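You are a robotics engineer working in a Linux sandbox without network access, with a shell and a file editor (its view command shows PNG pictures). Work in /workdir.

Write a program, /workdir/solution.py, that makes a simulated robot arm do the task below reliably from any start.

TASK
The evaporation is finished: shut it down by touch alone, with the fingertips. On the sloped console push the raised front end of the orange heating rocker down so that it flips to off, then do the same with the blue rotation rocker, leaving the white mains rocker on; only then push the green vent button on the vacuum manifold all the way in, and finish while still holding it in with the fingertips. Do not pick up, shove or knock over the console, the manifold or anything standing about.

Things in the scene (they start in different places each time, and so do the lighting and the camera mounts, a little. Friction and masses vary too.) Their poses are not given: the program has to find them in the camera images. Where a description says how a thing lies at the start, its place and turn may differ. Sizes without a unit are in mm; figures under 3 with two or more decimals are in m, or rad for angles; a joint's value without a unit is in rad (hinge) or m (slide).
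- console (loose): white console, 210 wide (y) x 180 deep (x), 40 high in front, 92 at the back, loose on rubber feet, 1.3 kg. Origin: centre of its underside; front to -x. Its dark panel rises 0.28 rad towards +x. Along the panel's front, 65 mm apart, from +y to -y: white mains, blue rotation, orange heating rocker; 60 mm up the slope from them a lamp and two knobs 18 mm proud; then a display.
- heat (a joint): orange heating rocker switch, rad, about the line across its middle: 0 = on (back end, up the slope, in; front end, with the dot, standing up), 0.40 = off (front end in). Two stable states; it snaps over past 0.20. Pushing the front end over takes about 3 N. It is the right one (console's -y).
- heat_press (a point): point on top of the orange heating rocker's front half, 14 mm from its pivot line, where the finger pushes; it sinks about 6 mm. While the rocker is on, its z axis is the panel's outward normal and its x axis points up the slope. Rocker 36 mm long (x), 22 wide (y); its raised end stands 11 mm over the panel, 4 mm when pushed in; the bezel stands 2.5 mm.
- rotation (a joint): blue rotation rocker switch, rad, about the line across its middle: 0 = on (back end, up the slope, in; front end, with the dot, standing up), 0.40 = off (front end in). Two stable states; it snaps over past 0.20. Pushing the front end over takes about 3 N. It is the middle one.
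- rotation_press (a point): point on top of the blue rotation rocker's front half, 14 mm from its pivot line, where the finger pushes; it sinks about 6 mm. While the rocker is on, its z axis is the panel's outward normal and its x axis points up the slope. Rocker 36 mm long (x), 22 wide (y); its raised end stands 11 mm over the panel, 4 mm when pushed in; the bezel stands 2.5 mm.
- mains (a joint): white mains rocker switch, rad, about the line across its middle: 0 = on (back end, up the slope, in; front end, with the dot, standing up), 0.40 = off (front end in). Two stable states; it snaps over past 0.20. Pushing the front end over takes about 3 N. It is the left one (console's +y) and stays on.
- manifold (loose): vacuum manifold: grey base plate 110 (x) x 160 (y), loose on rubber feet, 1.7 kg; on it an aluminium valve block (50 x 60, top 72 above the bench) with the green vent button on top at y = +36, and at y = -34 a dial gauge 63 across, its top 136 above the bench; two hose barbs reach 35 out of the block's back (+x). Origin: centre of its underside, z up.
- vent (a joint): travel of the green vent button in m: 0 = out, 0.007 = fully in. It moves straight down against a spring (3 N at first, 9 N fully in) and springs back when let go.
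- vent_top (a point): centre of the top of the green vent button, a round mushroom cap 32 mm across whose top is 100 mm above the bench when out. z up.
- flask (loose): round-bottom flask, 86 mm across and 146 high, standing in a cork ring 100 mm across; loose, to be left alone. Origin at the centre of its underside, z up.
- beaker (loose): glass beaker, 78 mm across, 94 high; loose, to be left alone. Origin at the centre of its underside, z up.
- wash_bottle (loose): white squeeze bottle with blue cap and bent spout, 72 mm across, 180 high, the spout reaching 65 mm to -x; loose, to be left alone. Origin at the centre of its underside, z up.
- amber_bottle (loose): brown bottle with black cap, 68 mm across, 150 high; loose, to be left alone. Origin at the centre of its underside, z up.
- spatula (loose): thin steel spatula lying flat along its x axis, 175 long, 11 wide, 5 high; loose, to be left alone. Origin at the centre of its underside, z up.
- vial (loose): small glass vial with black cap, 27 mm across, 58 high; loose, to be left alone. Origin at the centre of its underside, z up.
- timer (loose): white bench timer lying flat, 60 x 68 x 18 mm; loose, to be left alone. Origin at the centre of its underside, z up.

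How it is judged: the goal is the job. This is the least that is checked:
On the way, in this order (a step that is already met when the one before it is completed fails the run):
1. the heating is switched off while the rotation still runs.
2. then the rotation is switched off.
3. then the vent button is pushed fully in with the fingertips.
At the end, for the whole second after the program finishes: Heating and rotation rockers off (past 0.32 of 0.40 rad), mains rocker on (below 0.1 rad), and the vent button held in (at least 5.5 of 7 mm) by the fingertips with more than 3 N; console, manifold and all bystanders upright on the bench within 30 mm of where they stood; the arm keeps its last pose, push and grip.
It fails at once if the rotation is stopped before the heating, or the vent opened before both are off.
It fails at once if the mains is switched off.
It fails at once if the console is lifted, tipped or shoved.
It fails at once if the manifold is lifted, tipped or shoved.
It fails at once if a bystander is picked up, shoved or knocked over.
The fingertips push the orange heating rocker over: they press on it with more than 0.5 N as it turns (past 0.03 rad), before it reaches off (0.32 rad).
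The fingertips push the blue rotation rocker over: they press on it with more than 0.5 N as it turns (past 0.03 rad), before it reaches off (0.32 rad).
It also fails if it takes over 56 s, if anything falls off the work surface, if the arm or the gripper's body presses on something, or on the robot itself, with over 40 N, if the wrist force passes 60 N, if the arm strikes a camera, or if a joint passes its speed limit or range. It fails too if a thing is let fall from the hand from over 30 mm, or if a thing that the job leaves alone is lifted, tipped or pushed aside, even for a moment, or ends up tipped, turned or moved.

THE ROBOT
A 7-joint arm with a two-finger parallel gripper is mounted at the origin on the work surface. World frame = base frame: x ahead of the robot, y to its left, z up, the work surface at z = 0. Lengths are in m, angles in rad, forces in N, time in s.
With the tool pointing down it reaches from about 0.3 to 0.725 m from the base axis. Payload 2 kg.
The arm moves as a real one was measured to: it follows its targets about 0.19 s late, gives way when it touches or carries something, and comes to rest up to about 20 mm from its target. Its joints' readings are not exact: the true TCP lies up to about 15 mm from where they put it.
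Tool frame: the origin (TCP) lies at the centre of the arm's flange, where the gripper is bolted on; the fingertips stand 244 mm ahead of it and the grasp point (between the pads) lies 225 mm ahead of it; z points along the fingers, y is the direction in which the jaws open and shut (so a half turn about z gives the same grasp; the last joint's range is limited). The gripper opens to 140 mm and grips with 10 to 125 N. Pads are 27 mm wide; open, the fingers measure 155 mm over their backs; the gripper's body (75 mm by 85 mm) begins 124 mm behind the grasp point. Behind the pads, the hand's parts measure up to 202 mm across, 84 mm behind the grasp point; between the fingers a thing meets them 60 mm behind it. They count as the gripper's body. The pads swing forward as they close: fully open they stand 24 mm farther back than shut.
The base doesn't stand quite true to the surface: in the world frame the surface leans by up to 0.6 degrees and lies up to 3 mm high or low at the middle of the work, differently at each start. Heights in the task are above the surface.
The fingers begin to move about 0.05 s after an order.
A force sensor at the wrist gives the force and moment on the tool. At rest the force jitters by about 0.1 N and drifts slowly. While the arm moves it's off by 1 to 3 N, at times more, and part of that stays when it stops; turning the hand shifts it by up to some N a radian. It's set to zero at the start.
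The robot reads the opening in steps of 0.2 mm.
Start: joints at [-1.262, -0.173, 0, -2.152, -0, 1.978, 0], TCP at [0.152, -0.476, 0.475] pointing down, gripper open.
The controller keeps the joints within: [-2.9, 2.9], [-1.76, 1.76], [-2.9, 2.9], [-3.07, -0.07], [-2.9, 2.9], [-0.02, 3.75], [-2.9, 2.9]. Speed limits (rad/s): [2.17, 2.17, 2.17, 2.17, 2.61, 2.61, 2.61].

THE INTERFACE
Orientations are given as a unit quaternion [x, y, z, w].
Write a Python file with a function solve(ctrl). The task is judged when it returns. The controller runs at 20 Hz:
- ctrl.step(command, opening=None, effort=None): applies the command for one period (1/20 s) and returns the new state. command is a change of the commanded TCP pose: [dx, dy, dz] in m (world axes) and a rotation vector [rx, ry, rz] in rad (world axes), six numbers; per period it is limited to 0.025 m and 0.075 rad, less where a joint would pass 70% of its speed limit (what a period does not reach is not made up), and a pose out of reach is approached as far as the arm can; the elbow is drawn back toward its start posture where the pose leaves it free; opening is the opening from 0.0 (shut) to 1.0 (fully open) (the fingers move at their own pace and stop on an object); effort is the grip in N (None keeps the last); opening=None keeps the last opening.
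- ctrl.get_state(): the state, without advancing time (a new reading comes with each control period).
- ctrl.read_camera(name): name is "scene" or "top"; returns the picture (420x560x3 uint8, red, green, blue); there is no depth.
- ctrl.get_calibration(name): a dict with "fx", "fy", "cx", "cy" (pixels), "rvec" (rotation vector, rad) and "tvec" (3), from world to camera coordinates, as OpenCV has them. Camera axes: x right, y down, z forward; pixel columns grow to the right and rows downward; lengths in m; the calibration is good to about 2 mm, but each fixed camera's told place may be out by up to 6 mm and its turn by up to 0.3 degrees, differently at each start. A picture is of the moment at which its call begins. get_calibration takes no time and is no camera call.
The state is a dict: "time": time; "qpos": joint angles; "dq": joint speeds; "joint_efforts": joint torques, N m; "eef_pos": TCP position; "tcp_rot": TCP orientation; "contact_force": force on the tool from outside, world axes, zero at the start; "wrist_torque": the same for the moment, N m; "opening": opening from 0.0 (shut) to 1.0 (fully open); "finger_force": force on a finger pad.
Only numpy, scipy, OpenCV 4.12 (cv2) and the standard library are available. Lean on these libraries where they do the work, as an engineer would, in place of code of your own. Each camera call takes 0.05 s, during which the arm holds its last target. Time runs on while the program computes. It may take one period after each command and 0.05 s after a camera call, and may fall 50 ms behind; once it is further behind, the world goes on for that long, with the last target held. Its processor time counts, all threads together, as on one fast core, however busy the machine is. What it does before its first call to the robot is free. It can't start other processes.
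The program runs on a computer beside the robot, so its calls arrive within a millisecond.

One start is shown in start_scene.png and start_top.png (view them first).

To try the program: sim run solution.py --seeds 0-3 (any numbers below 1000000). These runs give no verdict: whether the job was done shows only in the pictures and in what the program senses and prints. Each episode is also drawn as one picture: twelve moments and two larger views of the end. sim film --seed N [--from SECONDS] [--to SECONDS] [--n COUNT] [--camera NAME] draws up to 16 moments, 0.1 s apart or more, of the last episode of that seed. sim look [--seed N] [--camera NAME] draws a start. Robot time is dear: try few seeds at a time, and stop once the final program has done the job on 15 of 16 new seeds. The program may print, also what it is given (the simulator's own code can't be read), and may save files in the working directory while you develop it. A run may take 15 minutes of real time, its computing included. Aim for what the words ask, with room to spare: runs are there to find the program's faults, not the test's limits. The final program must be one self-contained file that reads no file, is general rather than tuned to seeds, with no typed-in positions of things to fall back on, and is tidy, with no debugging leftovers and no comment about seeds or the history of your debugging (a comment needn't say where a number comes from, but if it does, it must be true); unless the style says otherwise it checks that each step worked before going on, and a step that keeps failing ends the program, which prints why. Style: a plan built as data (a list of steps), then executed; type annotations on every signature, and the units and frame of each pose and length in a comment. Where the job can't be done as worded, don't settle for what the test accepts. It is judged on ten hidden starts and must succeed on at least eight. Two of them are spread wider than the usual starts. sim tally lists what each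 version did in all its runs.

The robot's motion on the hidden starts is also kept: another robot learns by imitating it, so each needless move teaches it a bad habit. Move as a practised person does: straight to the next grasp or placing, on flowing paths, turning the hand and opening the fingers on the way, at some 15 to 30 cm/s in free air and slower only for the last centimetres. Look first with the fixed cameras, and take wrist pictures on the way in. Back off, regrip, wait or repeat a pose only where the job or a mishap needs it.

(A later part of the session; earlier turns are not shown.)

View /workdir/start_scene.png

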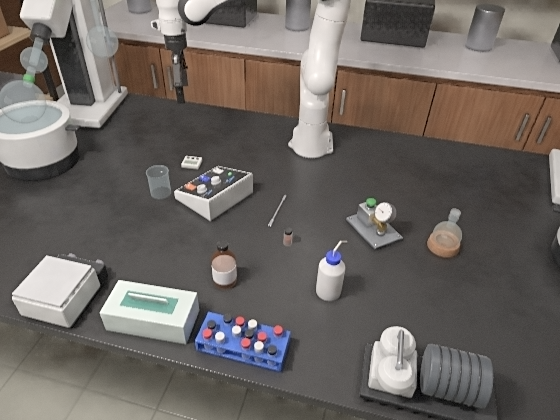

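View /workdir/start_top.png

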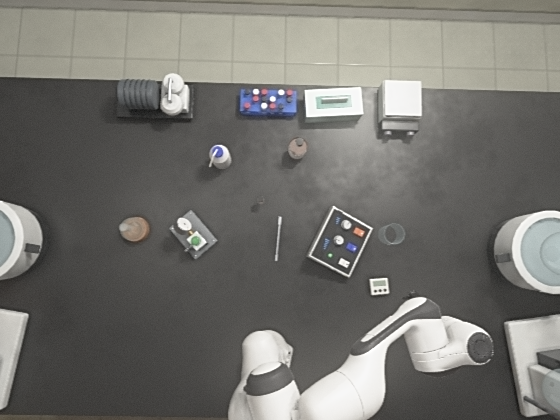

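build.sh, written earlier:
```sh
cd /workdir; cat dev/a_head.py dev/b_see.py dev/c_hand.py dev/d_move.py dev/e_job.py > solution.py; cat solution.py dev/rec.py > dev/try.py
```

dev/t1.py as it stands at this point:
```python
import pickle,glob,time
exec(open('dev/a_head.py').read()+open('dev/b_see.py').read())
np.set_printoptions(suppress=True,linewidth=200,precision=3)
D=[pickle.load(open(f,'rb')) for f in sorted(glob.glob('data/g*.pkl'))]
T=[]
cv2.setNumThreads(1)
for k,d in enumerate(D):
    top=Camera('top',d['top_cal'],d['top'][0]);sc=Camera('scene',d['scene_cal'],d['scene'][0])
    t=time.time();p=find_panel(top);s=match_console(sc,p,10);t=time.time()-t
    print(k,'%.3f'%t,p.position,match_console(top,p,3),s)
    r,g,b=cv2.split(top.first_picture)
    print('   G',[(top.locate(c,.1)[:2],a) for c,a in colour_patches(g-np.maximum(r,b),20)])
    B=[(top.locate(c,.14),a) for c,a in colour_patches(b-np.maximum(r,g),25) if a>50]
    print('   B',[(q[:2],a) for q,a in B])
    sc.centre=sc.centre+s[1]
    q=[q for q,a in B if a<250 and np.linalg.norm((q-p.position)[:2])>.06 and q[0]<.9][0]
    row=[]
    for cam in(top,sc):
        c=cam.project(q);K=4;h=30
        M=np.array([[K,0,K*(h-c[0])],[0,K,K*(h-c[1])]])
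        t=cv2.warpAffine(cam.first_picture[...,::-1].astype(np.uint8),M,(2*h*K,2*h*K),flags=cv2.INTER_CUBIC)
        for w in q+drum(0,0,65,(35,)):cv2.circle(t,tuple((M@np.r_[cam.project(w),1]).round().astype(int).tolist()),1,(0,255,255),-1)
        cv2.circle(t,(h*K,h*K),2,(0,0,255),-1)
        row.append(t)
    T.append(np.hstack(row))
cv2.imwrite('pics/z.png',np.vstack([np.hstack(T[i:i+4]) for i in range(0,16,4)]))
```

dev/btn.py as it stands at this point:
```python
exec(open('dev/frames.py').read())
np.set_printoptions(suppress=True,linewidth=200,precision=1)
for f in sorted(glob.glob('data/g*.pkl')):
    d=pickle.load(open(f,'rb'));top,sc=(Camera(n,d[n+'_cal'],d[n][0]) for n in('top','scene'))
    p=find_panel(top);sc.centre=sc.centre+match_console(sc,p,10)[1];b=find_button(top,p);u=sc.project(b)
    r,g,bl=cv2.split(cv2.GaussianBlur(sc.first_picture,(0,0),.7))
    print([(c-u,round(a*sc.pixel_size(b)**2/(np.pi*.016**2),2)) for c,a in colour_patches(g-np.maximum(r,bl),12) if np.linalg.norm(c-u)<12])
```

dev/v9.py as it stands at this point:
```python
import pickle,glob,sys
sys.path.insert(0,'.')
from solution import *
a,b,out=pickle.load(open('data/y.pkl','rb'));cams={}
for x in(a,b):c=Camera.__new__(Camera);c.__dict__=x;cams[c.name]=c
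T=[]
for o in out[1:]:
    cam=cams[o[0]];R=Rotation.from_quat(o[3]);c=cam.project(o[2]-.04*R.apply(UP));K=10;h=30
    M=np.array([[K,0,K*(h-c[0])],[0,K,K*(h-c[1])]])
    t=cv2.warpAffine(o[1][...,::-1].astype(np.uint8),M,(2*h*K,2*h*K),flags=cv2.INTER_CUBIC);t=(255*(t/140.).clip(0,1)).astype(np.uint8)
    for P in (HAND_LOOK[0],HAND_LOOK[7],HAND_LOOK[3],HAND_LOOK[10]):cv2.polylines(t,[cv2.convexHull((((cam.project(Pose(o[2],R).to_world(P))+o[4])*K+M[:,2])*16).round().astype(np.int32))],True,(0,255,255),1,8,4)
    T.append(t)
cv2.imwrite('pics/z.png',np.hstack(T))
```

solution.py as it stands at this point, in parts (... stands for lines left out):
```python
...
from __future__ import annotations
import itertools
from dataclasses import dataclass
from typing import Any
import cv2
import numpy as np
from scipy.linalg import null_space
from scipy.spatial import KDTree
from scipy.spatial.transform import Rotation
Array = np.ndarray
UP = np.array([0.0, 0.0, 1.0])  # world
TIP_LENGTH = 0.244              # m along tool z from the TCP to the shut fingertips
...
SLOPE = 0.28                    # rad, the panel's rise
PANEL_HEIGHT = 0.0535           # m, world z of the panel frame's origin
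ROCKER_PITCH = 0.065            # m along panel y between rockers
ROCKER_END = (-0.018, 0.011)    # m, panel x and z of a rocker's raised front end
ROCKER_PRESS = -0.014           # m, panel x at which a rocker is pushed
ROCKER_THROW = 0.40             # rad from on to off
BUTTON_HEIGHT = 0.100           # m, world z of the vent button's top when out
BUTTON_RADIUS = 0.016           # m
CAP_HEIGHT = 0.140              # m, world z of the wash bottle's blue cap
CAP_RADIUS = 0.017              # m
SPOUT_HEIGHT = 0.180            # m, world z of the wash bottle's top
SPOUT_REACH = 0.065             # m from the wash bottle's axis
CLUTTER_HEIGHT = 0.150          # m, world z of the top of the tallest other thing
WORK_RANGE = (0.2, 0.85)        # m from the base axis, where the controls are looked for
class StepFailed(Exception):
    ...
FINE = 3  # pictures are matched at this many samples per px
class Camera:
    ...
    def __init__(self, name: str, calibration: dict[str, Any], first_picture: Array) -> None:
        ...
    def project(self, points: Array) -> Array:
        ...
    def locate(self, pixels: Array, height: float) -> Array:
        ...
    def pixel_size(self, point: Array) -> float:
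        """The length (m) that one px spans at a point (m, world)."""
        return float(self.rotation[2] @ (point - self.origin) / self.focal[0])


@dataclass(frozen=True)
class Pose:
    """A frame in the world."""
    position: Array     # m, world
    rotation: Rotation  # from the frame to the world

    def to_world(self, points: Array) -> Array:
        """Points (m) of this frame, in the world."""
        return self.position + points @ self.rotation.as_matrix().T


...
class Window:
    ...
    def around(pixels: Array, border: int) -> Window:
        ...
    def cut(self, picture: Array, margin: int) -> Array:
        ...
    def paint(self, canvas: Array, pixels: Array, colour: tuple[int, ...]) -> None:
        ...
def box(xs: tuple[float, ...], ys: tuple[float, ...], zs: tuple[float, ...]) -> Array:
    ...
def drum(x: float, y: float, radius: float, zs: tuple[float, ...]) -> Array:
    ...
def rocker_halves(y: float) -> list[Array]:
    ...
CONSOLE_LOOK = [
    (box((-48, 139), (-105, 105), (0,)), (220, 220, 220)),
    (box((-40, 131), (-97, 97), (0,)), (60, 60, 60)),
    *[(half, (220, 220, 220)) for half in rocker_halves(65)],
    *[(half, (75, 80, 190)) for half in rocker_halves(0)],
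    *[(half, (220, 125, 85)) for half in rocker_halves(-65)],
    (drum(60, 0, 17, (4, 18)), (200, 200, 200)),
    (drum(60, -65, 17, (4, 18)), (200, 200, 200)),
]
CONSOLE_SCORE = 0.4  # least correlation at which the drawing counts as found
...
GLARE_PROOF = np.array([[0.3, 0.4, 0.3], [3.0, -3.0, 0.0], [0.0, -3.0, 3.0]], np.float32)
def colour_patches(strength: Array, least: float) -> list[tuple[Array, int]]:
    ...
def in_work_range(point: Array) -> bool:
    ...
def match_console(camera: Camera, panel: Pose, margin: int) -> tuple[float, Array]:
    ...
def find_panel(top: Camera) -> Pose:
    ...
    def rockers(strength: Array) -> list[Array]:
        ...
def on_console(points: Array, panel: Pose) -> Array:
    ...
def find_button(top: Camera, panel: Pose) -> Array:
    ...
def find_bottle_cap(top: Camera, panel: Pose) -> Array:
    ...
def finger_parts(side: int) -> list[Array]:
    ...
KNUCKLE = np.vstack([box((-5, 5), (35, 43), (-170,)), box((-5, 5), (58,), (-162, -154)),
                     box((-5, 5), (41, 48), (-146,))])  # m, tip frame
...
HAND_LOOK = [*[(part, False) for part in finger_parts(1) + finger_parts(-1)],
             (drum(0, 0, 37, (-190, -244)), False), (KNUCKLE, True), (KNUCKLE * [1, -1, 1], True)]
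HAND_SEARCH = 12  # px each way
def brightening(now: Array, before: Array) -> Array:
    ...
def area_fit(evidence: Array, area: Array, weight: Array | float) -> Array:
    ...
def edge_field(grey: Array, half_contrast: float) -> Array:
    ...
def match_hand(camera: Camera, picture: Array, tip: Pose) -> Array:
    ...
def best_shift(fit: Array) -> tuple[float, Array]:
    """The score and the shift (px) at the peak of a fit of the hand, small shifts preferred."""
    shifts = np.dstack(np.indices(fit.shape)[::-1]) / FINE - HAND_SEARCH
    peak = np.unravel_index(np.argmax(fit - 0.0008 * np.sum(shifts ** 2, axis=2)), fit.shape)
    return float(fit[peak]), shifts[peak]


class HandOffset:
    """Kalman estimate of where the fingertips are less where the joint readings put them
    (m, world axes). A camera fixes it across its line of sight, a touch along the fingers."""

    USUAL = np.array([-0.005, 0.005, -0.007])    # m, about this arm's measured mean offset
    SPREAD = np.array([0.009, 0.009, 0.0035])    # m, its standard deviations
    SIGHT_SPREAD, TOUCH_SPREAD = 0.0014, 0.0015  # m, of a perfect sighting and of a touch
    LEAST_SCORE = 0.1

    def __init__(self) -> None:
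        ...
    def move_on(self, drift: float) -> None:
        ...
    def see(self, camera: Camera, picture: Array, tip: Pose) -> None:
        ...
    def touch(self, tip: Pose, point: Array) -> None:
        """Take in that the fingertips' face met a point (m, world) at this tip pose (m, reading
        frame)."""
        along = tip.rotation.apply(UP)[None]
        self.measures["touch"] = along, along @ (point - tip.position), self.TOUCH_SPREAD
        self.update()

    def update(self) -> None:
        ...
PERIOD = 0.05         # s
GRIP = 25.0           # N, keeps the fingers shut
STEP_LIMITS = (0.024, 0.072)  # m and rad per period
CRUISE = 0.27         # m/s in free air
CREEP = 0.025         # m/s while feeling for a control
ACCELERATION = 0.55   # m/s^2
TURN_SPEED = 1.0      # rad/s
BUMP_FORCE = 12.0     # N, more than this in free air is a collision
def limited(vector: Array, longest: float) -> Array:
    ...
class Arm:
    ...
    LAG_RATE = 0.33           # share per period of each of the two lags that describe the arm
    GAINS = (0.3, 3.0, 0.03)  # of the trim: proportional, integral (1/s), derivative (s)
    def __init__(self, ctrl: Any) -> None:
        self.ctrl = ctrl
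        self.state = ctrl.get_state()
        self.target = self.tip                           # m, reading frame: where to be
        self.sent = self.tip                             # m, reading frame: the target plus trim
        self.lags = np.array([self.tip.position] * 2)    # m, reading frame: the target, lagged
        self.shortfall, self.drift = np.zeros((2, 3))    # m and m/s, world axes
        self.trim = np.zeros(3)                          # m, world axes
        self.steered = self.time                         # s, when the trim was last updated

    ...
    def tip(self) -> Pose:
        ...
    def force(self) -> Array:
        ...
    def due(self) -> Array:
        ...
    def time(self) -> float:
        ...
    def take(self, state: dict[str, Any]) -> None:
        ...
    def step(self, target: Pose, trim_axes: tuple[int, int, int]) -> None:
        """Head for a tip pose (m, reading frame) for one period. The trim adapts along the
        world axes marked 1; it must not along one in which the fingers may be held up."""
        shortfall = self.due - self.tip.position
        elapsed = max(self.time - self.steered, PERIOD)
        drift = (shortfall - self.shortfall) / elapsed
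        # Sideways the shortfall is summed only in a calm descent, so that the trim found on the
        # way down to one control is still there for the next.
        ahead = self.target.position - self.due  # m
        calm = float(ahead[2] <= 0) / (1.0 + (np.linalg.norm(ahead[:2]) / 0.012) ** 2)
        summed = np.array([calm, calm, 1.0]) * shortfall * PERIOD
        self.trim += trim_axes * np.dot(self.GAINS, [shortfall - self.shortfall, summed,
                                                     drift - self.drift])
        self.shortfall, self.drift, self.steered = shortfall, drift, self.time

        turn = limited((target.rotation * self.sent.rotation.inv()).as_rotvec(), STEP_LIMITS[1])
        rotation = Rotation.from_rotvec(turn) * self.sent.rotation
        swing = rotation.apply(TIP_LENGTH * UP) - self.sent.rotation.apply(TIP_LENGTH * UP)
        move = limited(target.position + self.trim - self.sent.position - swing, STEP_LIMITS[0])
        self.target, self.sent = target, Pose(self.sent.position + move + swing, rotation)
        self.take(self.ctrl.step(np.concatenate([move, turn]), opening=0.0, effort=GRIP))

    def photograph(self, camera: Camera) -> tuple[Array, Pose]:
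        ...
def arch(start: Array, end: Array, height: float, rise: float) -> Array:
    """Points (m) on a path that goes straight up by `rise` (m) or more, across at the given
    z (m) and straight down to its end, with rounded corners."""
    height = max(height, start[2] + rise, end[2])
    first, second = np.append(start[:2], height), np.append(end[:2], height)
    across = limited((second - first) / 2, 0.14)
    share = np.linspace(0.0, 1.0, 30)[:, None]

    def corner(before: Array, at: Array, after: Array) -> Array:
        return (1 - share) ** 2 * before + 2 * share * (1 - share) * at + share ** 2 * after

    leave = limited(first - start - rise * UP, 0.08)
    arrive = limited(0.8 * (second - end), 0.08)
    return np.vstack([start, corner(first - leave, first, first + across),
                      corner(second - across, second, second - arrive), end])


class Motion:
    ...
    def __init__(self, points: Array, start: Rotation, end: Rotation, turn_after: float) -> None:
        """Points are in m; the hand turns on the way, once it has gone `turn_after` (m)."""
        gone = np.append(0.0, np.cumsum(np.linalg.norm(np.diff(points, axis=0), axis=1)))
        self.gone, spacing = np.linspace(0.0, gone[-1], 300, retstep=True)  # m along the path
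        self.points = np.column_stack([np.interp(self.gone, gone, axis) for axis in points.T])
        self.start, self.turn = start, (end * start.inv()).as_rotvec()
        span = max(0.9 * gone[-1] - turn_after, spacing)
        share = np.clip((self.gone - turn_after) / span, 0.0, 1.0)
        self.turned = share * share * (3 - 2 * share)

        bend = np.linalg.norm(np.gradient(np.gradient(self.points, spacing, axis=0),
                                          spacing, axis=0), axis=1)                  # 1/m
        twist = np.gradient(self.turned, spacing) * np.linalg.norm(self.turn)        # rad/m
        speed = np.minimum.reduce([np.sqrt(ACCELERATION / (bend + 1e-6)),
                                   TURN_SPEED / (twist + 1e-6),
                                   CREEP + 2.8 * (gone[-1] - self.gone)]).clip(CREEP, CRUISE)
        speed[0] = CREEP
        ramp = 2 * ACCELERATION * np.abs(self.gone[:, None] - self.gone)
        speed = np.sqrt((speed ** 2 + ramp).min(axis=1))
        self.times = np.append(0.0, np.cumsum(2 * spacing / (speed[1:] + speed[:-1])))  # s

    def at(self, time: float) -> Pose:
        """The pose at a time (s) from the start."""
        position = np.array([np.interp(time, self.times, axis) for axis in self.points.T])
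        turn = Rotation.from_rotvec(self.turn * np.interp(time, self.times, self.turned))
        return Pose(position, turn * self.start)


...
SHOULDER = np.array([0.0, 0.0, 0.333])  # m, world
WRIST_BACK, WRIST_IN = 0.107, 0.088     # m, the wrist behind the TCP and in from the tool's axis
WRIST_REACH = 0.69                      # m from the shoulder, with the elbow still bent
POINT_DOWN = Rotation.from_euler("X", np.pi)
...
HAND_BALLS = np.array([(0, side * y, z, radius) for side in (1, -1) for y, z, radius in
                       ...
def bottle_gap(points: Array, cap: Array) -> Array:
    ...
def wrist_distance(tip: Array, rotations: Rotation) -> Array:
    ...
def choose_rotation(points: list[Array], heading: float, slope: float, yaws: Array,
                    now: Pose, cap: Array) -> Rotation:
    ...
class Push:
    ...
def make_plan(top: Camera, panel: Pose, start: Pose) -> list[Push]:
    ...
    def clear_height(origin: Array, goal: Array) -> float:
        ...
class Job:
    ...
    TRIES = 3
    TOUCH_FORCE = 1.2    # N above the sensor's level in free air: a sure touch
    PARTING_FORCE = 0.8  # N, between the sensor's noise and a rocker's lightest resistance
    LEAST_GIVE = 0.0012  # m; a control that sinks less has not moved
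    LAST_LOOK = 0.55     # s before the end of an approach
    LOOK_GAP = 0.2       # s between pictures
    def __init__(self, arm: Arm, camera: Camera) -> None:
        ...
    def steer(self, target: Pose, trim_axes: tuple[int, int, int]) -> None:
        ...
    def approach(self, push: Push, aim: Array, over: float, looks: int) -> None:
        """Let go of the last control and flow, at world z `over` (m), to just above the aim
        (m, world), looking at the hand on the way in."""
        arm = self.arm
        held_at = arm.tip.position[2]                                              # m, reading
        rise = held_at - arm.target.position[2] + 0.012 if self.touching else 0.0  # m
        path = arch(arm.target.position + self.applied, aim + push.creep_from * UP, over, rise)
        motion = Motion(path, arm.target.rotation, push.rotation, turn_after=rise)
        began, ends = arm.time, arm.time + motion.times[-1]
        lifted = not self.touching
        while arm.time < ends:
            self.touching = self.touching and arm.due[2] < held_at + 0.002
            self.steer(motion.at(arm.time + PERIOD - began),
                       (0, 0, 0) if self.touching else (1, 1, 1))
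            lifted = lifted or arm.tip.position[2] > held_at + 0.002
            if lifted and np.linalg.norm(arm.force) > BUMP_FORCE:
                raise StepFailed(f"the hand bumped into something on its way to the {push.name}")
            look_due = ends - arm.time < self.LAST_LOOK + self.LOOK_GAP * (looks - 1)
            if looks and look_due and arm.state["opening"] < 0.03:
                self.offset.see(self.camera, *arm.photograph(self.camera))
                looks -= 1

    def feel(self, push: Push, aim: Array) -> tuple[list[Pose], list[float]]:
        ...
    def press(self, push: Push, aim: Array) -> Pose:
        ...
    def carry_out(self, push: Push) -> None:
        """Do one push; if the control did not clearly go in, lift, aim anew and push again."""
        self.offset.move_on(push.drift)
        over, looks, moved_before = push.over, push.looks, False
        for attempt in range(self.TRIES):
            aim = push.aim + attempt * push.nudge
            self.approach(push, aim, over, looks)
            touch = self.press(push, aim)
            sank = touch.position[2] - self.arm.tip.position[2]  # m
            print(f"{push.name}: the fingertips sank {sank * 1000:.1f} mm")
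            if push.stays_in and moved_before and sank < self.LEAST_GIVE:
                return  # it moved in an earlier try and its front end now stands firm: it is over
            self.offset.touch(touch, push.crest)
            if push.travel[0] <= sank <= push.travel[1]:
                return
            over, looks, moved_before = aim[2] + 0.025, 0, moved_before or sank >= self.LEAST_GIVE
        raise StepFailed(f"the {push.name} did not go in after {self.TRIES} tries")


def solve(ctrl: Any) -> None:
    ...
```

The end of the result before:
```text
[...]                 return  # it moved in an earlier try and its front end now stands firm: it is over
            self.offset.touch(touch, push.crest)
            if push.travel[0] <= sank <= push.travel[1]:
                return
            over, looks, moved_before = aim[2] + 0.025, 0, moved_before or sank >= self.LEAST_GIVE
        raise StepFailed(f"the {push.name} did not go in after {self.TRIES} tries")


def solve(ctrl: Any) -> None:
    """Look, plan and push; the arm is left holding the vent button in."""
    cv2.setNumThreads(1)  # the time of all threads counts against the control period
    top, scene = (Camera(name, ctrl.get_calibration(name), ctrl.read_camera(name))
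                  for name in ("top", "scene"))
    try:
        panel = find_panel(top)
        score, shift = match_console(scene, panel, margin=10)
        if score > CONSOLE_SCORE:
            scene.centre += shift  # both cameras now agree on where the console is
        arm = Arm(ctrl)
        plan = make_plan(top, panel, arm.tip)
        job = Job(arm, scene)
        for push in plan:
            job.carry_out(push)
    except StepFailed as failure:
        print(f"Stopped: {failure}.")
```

```bash
cd /workdir; python3 - <<'E'
s=open('dev/e_job.py').read()
s=s.replace('''        began, ends = arm.time, arm.time + motion.times[-1]
        lifted = not self.touching
        while arm.time < ends:
''','''        clock, stepped = 0.0, arm.time - PERIOD  # s into the motion; s, time of the last command
        lifted = not self.touching
        while clock < motion.times[-1]:
            # A picture's period is made up for, but a longer hold-up is not.
            clock, stepped = clock + min(arm.time - stepped, 2 * PERIOD), arm.time
''').replace('''            self.steer(motion.at(arm.time + PERIOD - began),
                       (0, 0, 0) if self.touching else (1, 1, 1))''','''            self.steer(motion.at(clock), (0, 0, 0) if self.touching else (1, 1, 1))''').replace("look_due = ends - arm.time <","look_due = motion.times[-1] - clock <")
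s=s.replace('''            over, looks, moved_before = aim[2] + 0.025, 0, moved_before or sank >= self.LEAST_GIVE
''','''            moved_before = moved_before or sank >= self.LEAST_GIVE
            over, looks = aim[2] + 0.025, 0
''')
open('dev/e_job.py','w').write(s)
s=open('dev/c_hand.py').read()
s=s.replace('''        self.measures["touch"] = along, along @ (point - tip.position), self.TOUCH_SPREAD
''','''        if abs(along[0] @ (point - tip.position - self.value)) > self.WRONG_TOUCH:
            return
        self.measures["touch"] = along, along @ (point - tip.position), self.TOUCH_SPREAD
''').replace("    LEAST_SCORE = 0.1\n","    WRONG_TOUCH = 0.018                          # m; a touch this far out was on something else\n    LEAST_SCORE = 0.1                            # of the fit, for the hand to count as seen\n")
open('dev/c_hand.py','w').write(s)
s=open('dev/b_see.py').read()
s=s.replace('''    """A frame in the world."""
    position: Array     # m, world
''','''    """A frame in the world (or, where so noted, in the reading frame)."""
    position: Array     # m
''')
open('dev/b_see.py','w').write(s)
s=open('dev/d_move.py').read()
s=s.replace('"""Points are in m; the hand','"""Points are in m, world; the hand').replace('"""The pose at a time','"""The tip pose (m, world) at a time').replace('"""Points (m) on a path that','"""Points (m, world) on a path that').replace("self.gone, spacing = np","stations, spacing = np").replace("self.gone","stations")
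s=s.replace("self.shortfall, self.drift = np.zeros((2, 3))    # m and m/s, world axes","self.shortfall, self.rate = np.zeros((2, 3))     # m and m/s, world axes").replace("self.drift","self.rate").replace("drift = (shortfall","rate = (shortfall").replace("drift - self.rate","rate - self.rate").replace("= shortfall, drift,","= shortfall, rate,")
open('dev/d_move.py','w').write(s)
E
sh dev/build.sh; awk 'length>100{print FILENAME": "FNR}' solution.py; sed -n 300,505p solution.py
cat > dev/v11.py <<'E'
exec(open('dev/frames.py').read())
import prev
T=[]
for f in glob.glob('data/r*_33934*')+glob.glob('data/r*_19364*')+glob.glob('data/old/r*_52465*'):
    d=pickle.load(open(f,'rb'));cams={n:Camera(n,d['cal'][n],im) for n,s,im in d['I'][:2]};p=find_panel(cams['top']);cam=cams['scene']
    print(match_console(cam,p,10),prev.match_console(cam,p,10));cam.centre+=match_console(cam,p,10)[1]
    c=cam.project(p.to_world(np.array([.03,0,0])));K=7;h=45;M=np.array([[K,0,K*(h-c[0])],[0,K,K*(h-c[1])]])
    t=cv2.warpAffine(cam.first_picture[...,::-1].astype(np.uint8),M,(2*h*K,2*h*K),flags=cv2.INTER_CUBIC)
    for P,_ in CONSOLE_LOOK:cv2.polylines(t,[cv2.convexHull(((cam.project(p.to_world(P))*K+M[:,2])*16).round().astype(np.int32))],True,(0,255,0),1,8,4)
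    T.append(t)
cv2.imwrite('pics/z.png',np.hstack(T))
E
python3 dev/v11.py
```

View /workdir/pics/z.png

```text
                   key=lambda part: -np.linalg.norm(part[0].mean(axis=0) - camera.origin))
    window = Window.around(camera.project(np.vstack([points for points, _ in parts])), border=4)
    drawing = np.zeros((*window.size[::-1], 2), np.float32)
    for points, bright in parts:
        window.paint(drawing, camera.project(points), (1, int(bright)))
    outline, knuckles = cv2.split(drawing)

    # The fingertips count most, the wrist not at all.
    end, flange = FINE * (camera.project(tip.to_world(np.outer([0, -TIP_LENGTH], UP)))
                          - window.corner)
    rows, columns = np.ogrid[:window.size[1], :window.size[0]]
    along = (flange - end) / np.sum((flange - end) ** 2)
    back = ((columns - end[0]) * along[0] + (rows - end[1]) * along[1]).clip(0.0, 1.0)
    weight = (1.0 - back + 2.0 * np.exp(-(back / 0.08) ** 2)).astype(np.float32)

    now, before = (window.cut(cv2.cvtColor(each, cv2.COLOR_RGB2GRAY), HAND_SEARCH)
                   for each in (picture.astype(np.float32), camera.first_picture))
    change = brightening(now, before)
    by_area = area_fit(np.tanh(np.abs(change) / 0.3), outline, weight)
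    # Edges place it more exactly, as they do not spread with the contrast.
    edges = edge_field(outline, 1.0) * weight[..., None]
    by_edges = (cv2.matchTemplate(edge_field(now - before, 10.0), edges, cv2.TM_CCORR)
                / np.linalg.norm(edges, axis=2).sum())
    # The knuckles show even in a light that makes the fingers as grey as the bench.
    by_knuckles = area_fit(np.tanh(change.clip(0.0) / 0.6), knuckles, 1.0)
    return (3 * by_area + 3 * by_edges + 2 * by_knuckles) / 8


def best_shift(fit: Array) -> tuple[float, Array]:
    """The score and the shift (px) at the peak of a fit of the hand, small shifts preferred."""
    shifts = np.dstack(np.indices(fit.shape)[::-1]) / FINE - HAND_SEARCH
    peak = np.unravel_index(np.argmax(fit - 0.0008 * np.sum(shifts ** 2, axis=2)), fit.shape)
    return float(fit[peak]), shifts[peak]


class HandOffset:
    """Kalman estimate of where the fingertips are less where the joint readings put them
    (m, world axes). A camera fixes it across its line of sight, a touch along the fingers."""

    USUAL = np.array([-0.005, 0.005, -0.007])    # m, about this arm's measured mean offset
    SPREAD = np.array([0.009, 0.009, 0.0035])    # m, its standard deviations
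    SIGHT_SPREAD, TOUCH_SPREAD = 0.0014, 0.0015  # m, of a perfect sighting and of a touch
    WRONG_TOUCH = 0.018                          # m; a touch this far out was on something else
    LEAST_SCORE = 0.1                            # of the fit, for the hand to count as seen

    def __init__(self) -> None:
        self.value, self.covariance = self.USUAL, np.diag(self.SPREAD ** 2)
        self.move_on(0.0)

    def move_on(self, drift: float) -> None:
        """Start afresh from the present estimate, which a move may spoil by `drift` (m)."""
        self.prior = self.value, self.covariance + drift ** 2 * np.diag([1.0, 1.0, 0.25])
        self.fits: list[Array] = []
        self.measures: dict[str, tuple[Array, Array, float]] = {}  # directions, values, spread

    def see(self, camera: Camera, picture: Array, tip: Pose) -> None:
        """Take in a picture made when the readings gave this tip pose (m, reading frame)."""
        expected = tip.position + self.prior[0]
        self.fits.append(match_hand(camera, picture, Pose(expected, tip.rotation)))
        score, shift = best_shift(np.mean(self.fits, axis=0))
        if score < self.LEAST_SCORE:
            return
        seen = camera.locate(camera.project(expected) + shift, expected[2])
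        across = null_space((seen - camera.origin)[None]).T
        self.measures["sight"] = (across, across @ (seen - tip.position),
                                  self.SIGHT_SPREAD / np.sqrt(score))
        self.update()

    def touch(self, tip: Pose, point: Array) -> None:
        """Take in that the fingertips' face met a point (m, world) at this tip pose (m, reading
        frame)."""
        along = tip.rotation.apply(UP)[None]
        if abs(along[0] @ (point - tip.position - self.value)) > self.WRONG_TOUCH:
            return
        self.measures["touch"] = along, along @ (point - tip.position), self.TOUCH_SPREAD
        self.update()

    def update(self) -> None:
        """Combine the prior with the measures."""
        mean, covariance = self.prior
        information = np.linalg.inv(covariance)
        weighted = information @ mean
        for directions, values, spread in self.measures.values():
            information = information + directions.T @ directions / spread ** 2
            weighted = weighted + directions.T @ values / spread ** 2
        self.covariance = np.linalg.inv(information)
        self.value = self.covariance @ weighted


# ---------------------------------------------------------------- moving the arm

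PERIOD = 0.05         # s
GRIP = 25.0           # N, keeps the fingers shut
STEP_LIMITS = (0.024, 0.072)  # m and rad per period
CRUISE = 0.27         # m/s in free air
CREEP = 0.025         # m/s while feeling for a control
ACCELERATION = 0.55   # m/s^2
TURN_SPEED = 1.0      # rad/s
BUMP_FORCE = 12.0     # N, more than this in free air is a collision


def limited(vector: Array, longest: float) -> Array:
    """The vector, shortened to the given length if it is longer."""
    return vector * min(1.0, longest / max(np.linalg.norm(vector), 1e-9))


class Arm:
    """Steers the shut fingertips, trimming away what friction leaves short of the target."""

    LAG_RATE = 0.33           # share per period of each of the two lags that describe the arm
    GAINS = (0.3, 3.0, 0.03)  # of the trim: proportional, integral (1/s), derivative (s)

    def __init__(self, ctrl: Any) -> None:
        self.ctrl = ctrl
        self.state = ctrl.get_state()
        self.target = self.tip                           # m, reading frame: where to be
        self.sent = self.tip                             # m, reading frame: the target plus trim
        self.lags = np.array([self.tip.position] * 2)    # m, reading frame: the target, lagged
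        self.shortfall, self.rate = np.zeros((2, 3))     # m and m/s, world axes
        self.trim = np.zeros(3)                          # m, world axes
        self.steered = self.time                         # s, when the trim was last updated

    @property
    def tip(self) -> Pose:
        """The tip frame as the joint readings have it (m, reading frame)."""
        rotation = Rotation.from_quat(self.state["tcp_rot"])
        return Pose(self.state["eef_pos"] + rotation.apply(TIP_LENGTH * UP), rotation)

    @property
    def force(self) -> Array:
        """The force on the tool (N, world axes)."""
        return self.state["contact_force"]

    @property
    def due(self) -> Array:
        """Where the fingertips should be by now (m, reading frame), given the arm's lag."""
        return self.lags[1]

    @property
    def time(self) -> float:
        """The time (s) of the latest reading."""
        return self.state["time"]

    def take(self, state: dict[str, Any]) -> None:
        """Take in a new reading, and bring the model of the arm's lag up to its time."""
        for _ in range(round((state["time"] - self.time) / PERIOD)):
            self.lags[0] += self.LAG_RATE * (self.target.position - self.lags[0])
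            self.lags[1] += self.LAG_RATE * (self.lags[0] - self.lags[1])
        self.state = state

    def step(self, target: Pose, trim_axes: tuple[int, int, int]) -> None:
        """Head for a tip pose (m, reading frame) for one period. The trim adapts along the
        world axes marked 1; it must not along one in which the fingers may be held up."""
        shortfall = self.due - self.tip.position
        elapsed = max(self.time - self.steered, PERIOD)
        rate = (shortfall - self.shortfall) / elapsed
        # Sideways the shortfall is summed only in a calm descent, so that the trim found on the
        # way down to one control is still there for the next.
        ahead = self.target.position - self.due  # m
        calm = float(ahead[2] <= 0) / (1.0 + (np.linalg.norm(ahead[:2]) / 0.012) ** 2)
        summed = np.array([calm, calm, 1.0]) * shortfall * PERIOD
        self.trim += trim_axes * np.dot(self.GAINS, [shortfall - self.shortfall, summed,
                                                     rate - self.rate])
        self.shortfall, self.rate, self.steered = shortfall, rate, self.time

        turn = limited((target.rotation * self.sent.rotation.inv()).as_rotvec(), STEP_LIMITS[1])
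        rotation = Rotation.from_rotvec(turn) * self.sent.rotation
        swing = rotation.apply(TIP_LENGTH * UP) - self.sent.rotation.apply(TIP_LENGTH * UP)
        move = limited(target.position + self.trim - self.sent.position - swing, STEP_LIMITS[0])
        self.target, self.sent = target, Pose(self.sent.position + move + swing, rotation)
        self.take(self.ctrl.step(np.concatenate([move, turn]), opening=0.0, effort=GRIP))

    def photograph(self, camera: Camera) -> tuple[Array, Pose]:
        """A picture, and the tip pose (m, reading frame) at its moment."""
        self.take(self.ctrl.get_state())
        tip = self.tip
        picture = self.ctrl.read_camera(camera.name)
        self.take(self.ctrl.get_state())
        return picture, tip


def arch(start: Array, end: Array, height: float, rise: float) -> Array:
    """Points (m, world) on a path that goes straight up by `rise` (m) or more, across at the given
    z (m) and straight down to its end, with rounded corners."""
    height = max(height, start[2] + rise, end[2])
    first, second = np.append(start[:2], height), np.append(end[:2], height)
    across = limited((second - first) / 2, 0.14)
    share = np.linspace(0.0, 1.0, 30)[:, None]

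    def corner(before: Array, at: Array, after: Array) -> Array:
        return (1 - share) ** 2 * before + 2 * share * (1 - share) * at + share ** 2 * after

    leave = limited(first - start - rise * UP, 0.08)
    arrive = limited(0.8 * (second - end), 0.08)
    return np.vstack([start, corner(first - leave, first, first + across),
                      corner(second - across, second, second - arrive), end])


class Motion:
    """A path timed to flow: it speeds up from rest, eases through bends and ends at a creep."""

    def __init__(self, points: Array, start: Rotation, end: Rotation, turn_after: float) -> None:
        """Points are in m, world; the hand turns on the way, once it has gone `turn_after` (m)."""
        gone = np.append(0.0, np.cumsum(np.linalg.norm(np.diff(points, axis=0), axis=1)))
        stations, spacing = np.linspace(0.0, gone[-1], 300, retstep=True)  # m along the path
        self.points = np.column_stack([np.interp(stations, gone, axis) for axis in points.T])
(0.5744650363922119, array([6., 0.])) (0.5824315547943115, array([6.        , 0.33333333]))
(0.6585243940353394, array([-1.33333333, -0.66666667])) (0.6965208053588867, array([-1.33333333, -0.33333333]))
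(0.6713597774505615, array([ 2.33333333, -1.        ])) (0.8139774203300476, array([ 2.33333333, -1.        ]))
```

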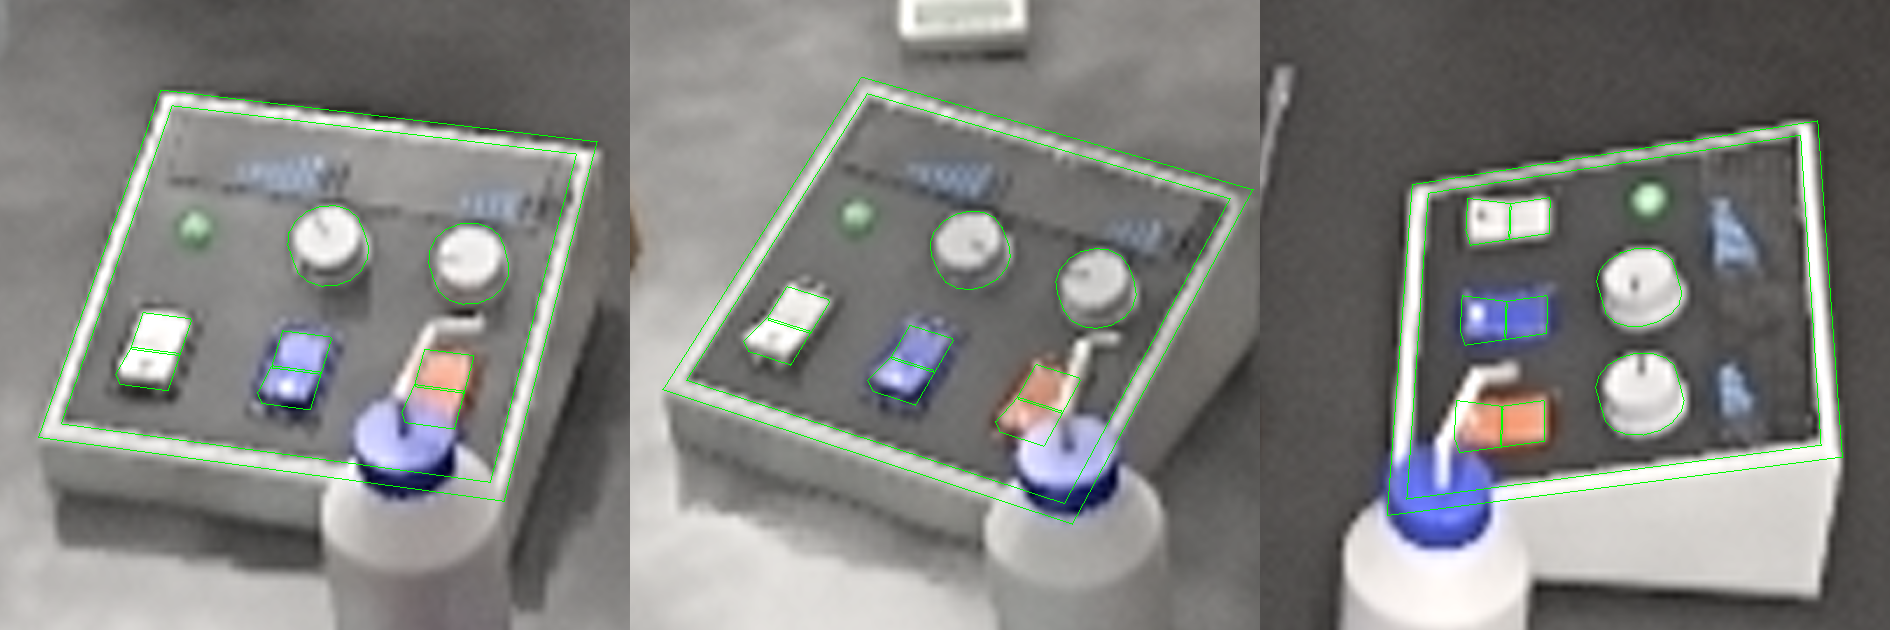

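```bash
cd /workdir; sim run solution.py --seeds 3000-3015 | sed 's/  peaks (forces.*limit)://; /printed:/d; s/: the fingertips sank//' | tr '\n' ' ' | sed 's/seed /\nseed /g' | tr -s ' '; echo; sim tally | tail -3
```

```text

seed 3000: ran (12.62 s, 0.17 s of it while the program computed) {'wrist_N': 16.82, 'joint_speed': 0.39} heating rocker 5.0 mm rotation rocker 5.0 mm vent button 6.6 mm 
seed 3001: ran (12.1 s, 0.25 s of it while the program computed) {'wrist_N': 19.18, 'joint_speed': 0.33} heating rocker 5.6 mm rotation rocker 5.9 mm vent button 7.3 mm 
seed 3002: ran (13.2 s, 0.2 s of it while the program computed) {'wrist_N': 17.23, 'joint_speed': 0.23} heating rocker 6.5 mm rotation rocker 8.0 mm vent button 6.8 mm 
seed 3003: ran (13.86 s, 0.21 s of it while the program computed) {'wrist_N': 16.33, 'joint_speed': 0.42} heating rocker 5.1 mm rotation rocker 5.7 mm vent button 6.8 mm 
seed 3004: ran (13.15 s) {'wrist_N': 17.11, 'joint_speed': 0.3} heating rocker 5.7 mm rotation rocker 6.2 mm vent button 6.8 mm 
seed 3005: ran (13.68 s, 0.13 s of it while the program computed) {'wrist_N': 17.08, 'joint_speed': 0.48} heating rocker 5.3 mm rotation rocker 5.8 mm vent button 6.6 mm 
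seed 3006: ran (11.88 s, 0.13 s of it while the program computed) {'wrist_N': 17.3, 'joint_speed': 0.33} heating rocker 6.2 mm rotation rocker 6.2 mm vent button 6.9 mm 
seed 3007: ran (12.89 s, 0.09 s of it while the program computed) {'wrist_N': 17.89, 'joint_speed': 0.34} heating rocker 6.4 mm rotation rocker 6.5 mm vent button 6.7 mm 
seed 3008: ran (14.3 s) {'wrist_N': 18.1, 'joint_speed': 0.34} heating rocker 5.8 mm rotation rocker 6.2 mm vent button 7.0 mm 
seed 3009: ran (13.22 s, 0.17 s of it while the program computed) {'wrist_N': 18.7, 'joint_speed': 0.27} heating rocker 5.9 mm rotation rocker 6.2 mm vent button 7.1 mm 
seed 3010: ran (13.32 s, 0.17 s of it while the program computed) {'wrist_N': 19.58, 'joint_speed': 0.23} heating rocker 6.7 mm rotation rocker 6.9 mm vent button 6.9 mm 
seed 3011: ran (14.82 s, 0.12 s of it while the program computed) {'wrist_N': 17.08, 'joint_speed': 0.4} heating rocker 7.3 mm rotation rocker 7.5 mm vent button 7.0 mm 
seed 3012: ran (13.46 s, 0.06 s of it while the program computed) {'wrist_N': 17.2, 'joint_speed': 0.35} heating rocker 6.9 mm rotation rocker 6.8 mm vent button 6.5 mm 
seed 3013: ran (12.75 s) {'wrist_N': 16.82, 'joint_speed': 0.42} heating rocker 6.8 mm rotation rocker 7.4 mm vent button 7.2 mm 
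seed 3014: ran (13.07 s, 0.07 s of it while the program computed) {'wrist_N': 17.47, 'joint_speed': 0.29} heating rocker 6.9 mm rotation rocker 7.2 mm vent button 6.8 mm 
seed 3015: ran (11.85 s) {'wrist_N': 16.97, 'joint_speed': 0.36} heating rocker 6.5 mm rotation rocker 6.3 mm vent button 6.8 mm 
seed 3000 drawn, picture: /workdir/pics/film_68_3000.png 
seed 3001 drawn, picture: /workdir/pics/film_68_3001.png 
seed 3002 drawn, picture: /workdir/pics/film_68_3002.png 
seed 3003 drawn, picture: /workdir/pics/film_68_3003.png 
seed 3004 drawn, picture: /workdir/pics/film_68_3004.png 
seed 3005 drawn, picture: /workdir/pics/film_68_3005.png 
seed 3006 drawn, picture: /workdir/pics/film_68_3006.png 
seed 3007 drawn, picture: /workdir/pics/film_68_3007.png 
seed 3008 drawn, picture: /workdir/pics/film_68_3008.png 
seed 3009 drawn, picture: /workdir/pics/film_68_3009.png 
seed 3010 drawn, picture: /workdir/pics/film_68_3010.png 
seed 3011 drawn, picture: /workdir/pics/film_68_3011.png 
seed 3012 drawn, picture: /workdir/pics/film_68_3012.png 
seed 3013 drawn, picture: /workdir/pics/film_68_3013.png 
seed 3014 drawn, picture: /workdir/pics/film_68_3014.png 
seed 3015 drawn, picture: /workdir/pics/film_68_3015.png 16 run 
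version 12, dev/try.py: 6 runs, on seeds 101,109,129,138,204,219; peak wrist force 20 N, highest fall 0 mm, largest shift of a thing to be left alone 0 mm
version 13, dev/try.py: 4 runs, on seeds 9,101,109,129; peak wrist force 18 N, highest fall 0 mm, largest shift of a thing to be left alone 0 mm
version 14, solution.py as it stands: 16 runs, on seeds 3000-3015; peak wrist force 20 N, highest fall 0 mm, largest shift of a thing to be left alone 0 mm
```

```bash
cd /workdir && python3 -c "
import cv2,numpy as np
ims=[cv2.resize(cv2.imread(f'pics/film_68_{s}.png')[675:1125,600:1200],(480,360)) for s in range(3000,3016)]
cv2.imwrite('ends.png',np.vstack([np.hstack(ims[i*4:i*4+4]) for i in range(4)]))"; python3 -m py_compile solution.py && wc -l solution.py; sim tally | tail -8
```

View /workdir/ends.png

```text
751 solution.py
version 7, dev/ex4.py: 1 runs, on seeds 0; peak wrist force 20 N, highest fall 0 mm, largest shift of a thing to be left alone 0 mm
version 8, dev/try.py: 4 runs, on seeds 1-4; peak wrist force 25 N, highest fall 0 mm, largest shift of a thing to be left alone 6 mm
version 9, dev/try.py: 2 runs, on seeds 1-2; peak wrist force 20 N, highest fall 0 mm, largest shift of a thing to be left alone 0 mm
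version 10, dev/try.py: 6 runs, on seeds 4-9; peak wrist force 20 N, highest fall 0 mm, largest shift of a thing to be left alone 0 mm
version 11, dev/try.py: 4 runs, on seeds 5,9-11; peak wrist force 30 N, highest fall 0 mm, largest shift of a thing to be left alone 0 mm
version 12, dev/try.py: 6 runs, on seeds 101,109,129,138,204,219; peak wrist force 20 N, highest fall 0 mm, largest shift of a thing to be left alone 0 mm
version 13, dev/try.py: 4 runs, on seeds 9,101,109,129; peak wrist force 18 N, highest fall 0 mm, largest shift of a thing to be left alone 0 mm
version 14, solution.py as it stands: 16 runs, on seeds 3000-3015; peak wrist force 20 N, highest fall 0 mm, largest shift of a thing to be left alone 0 mm
```

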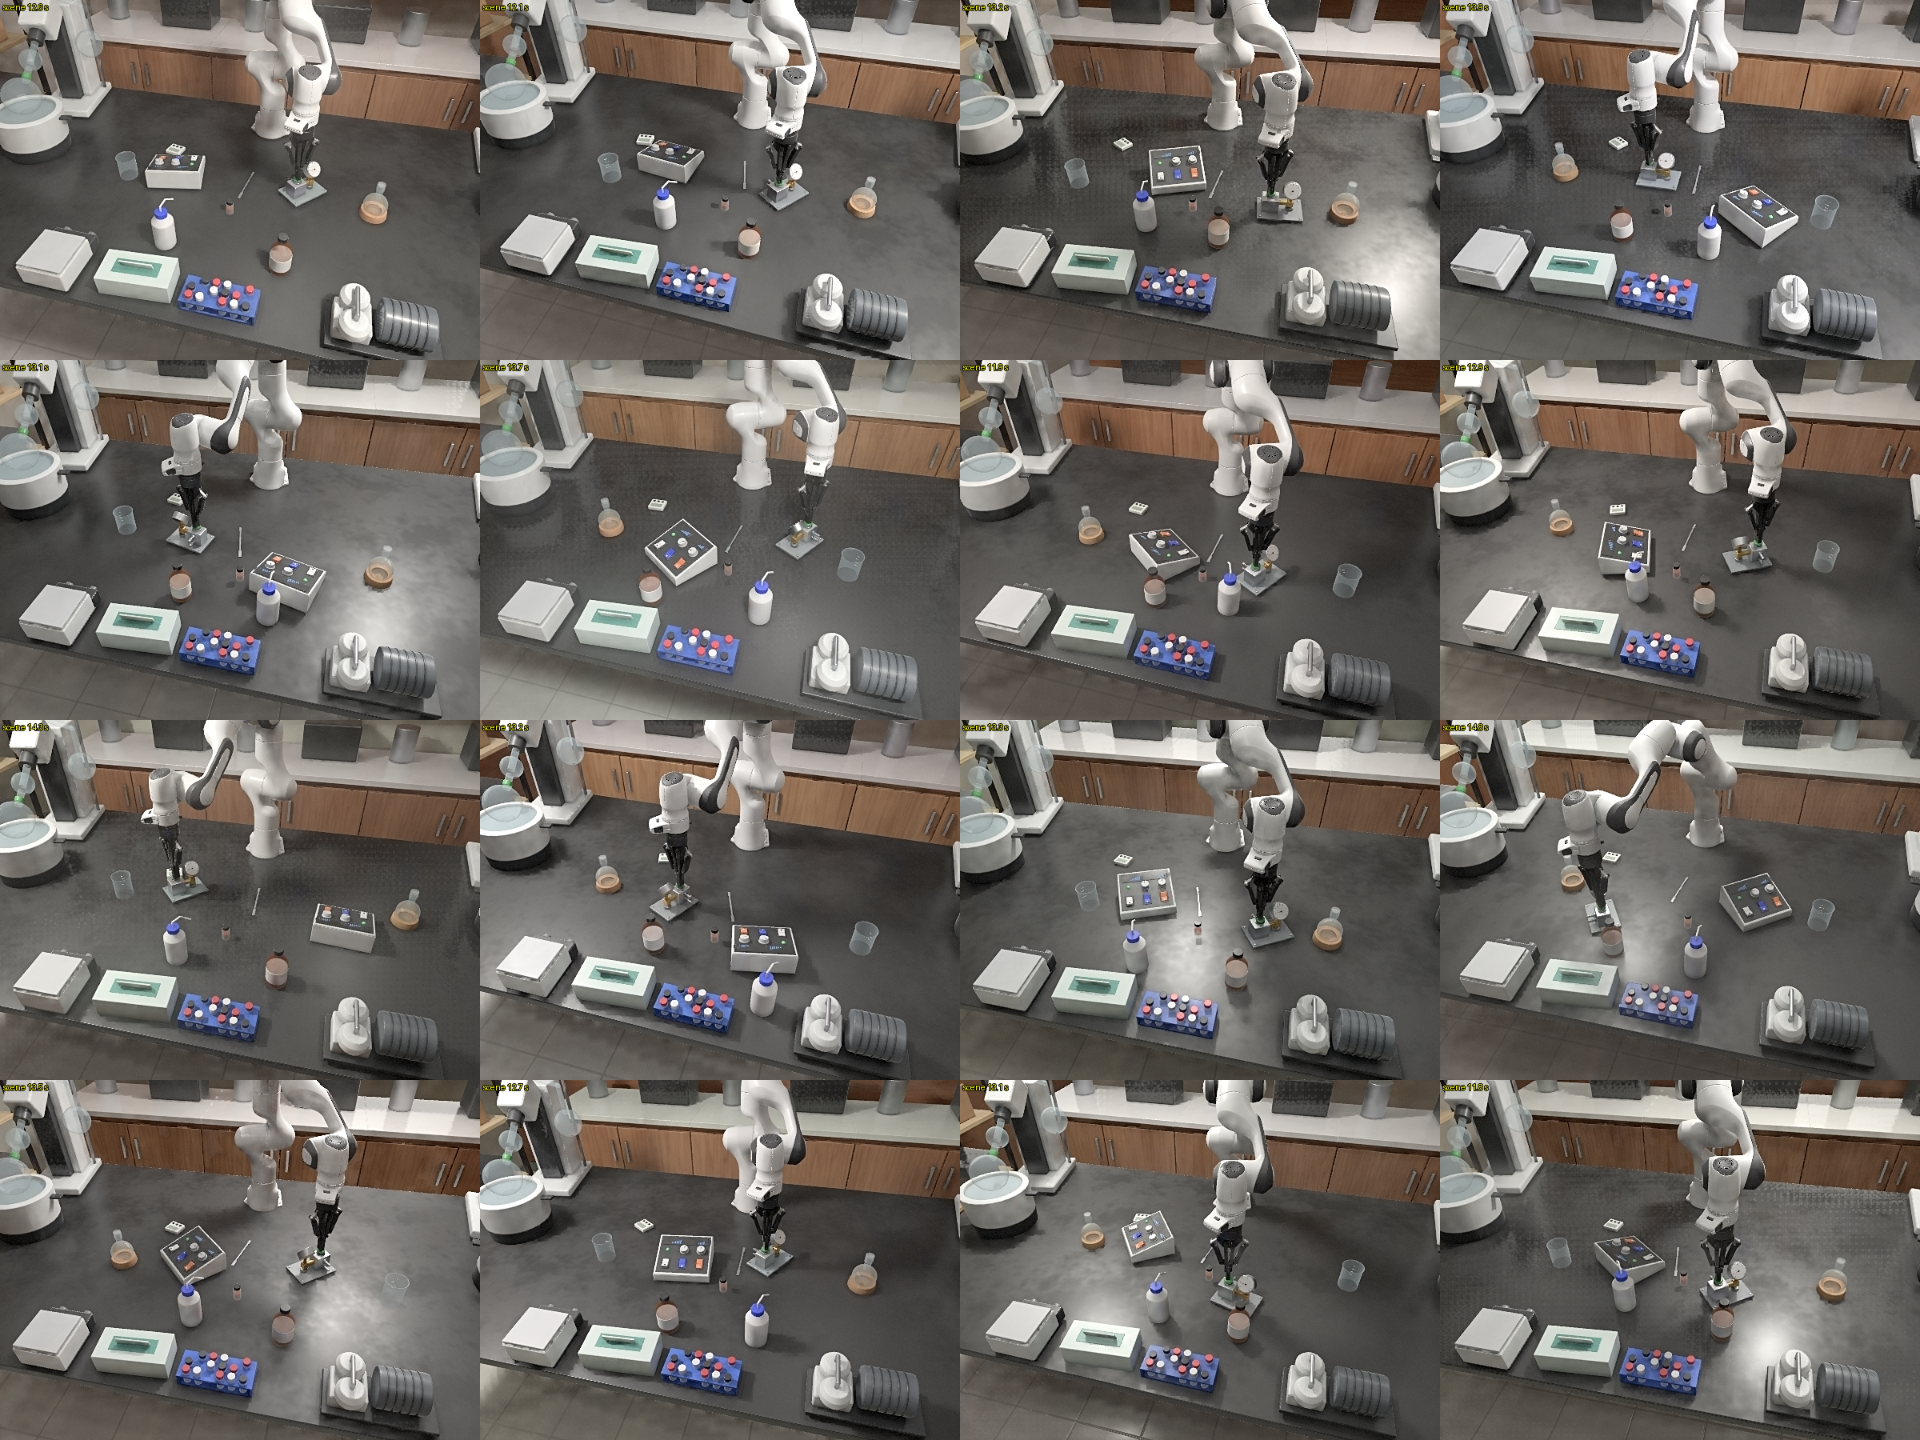

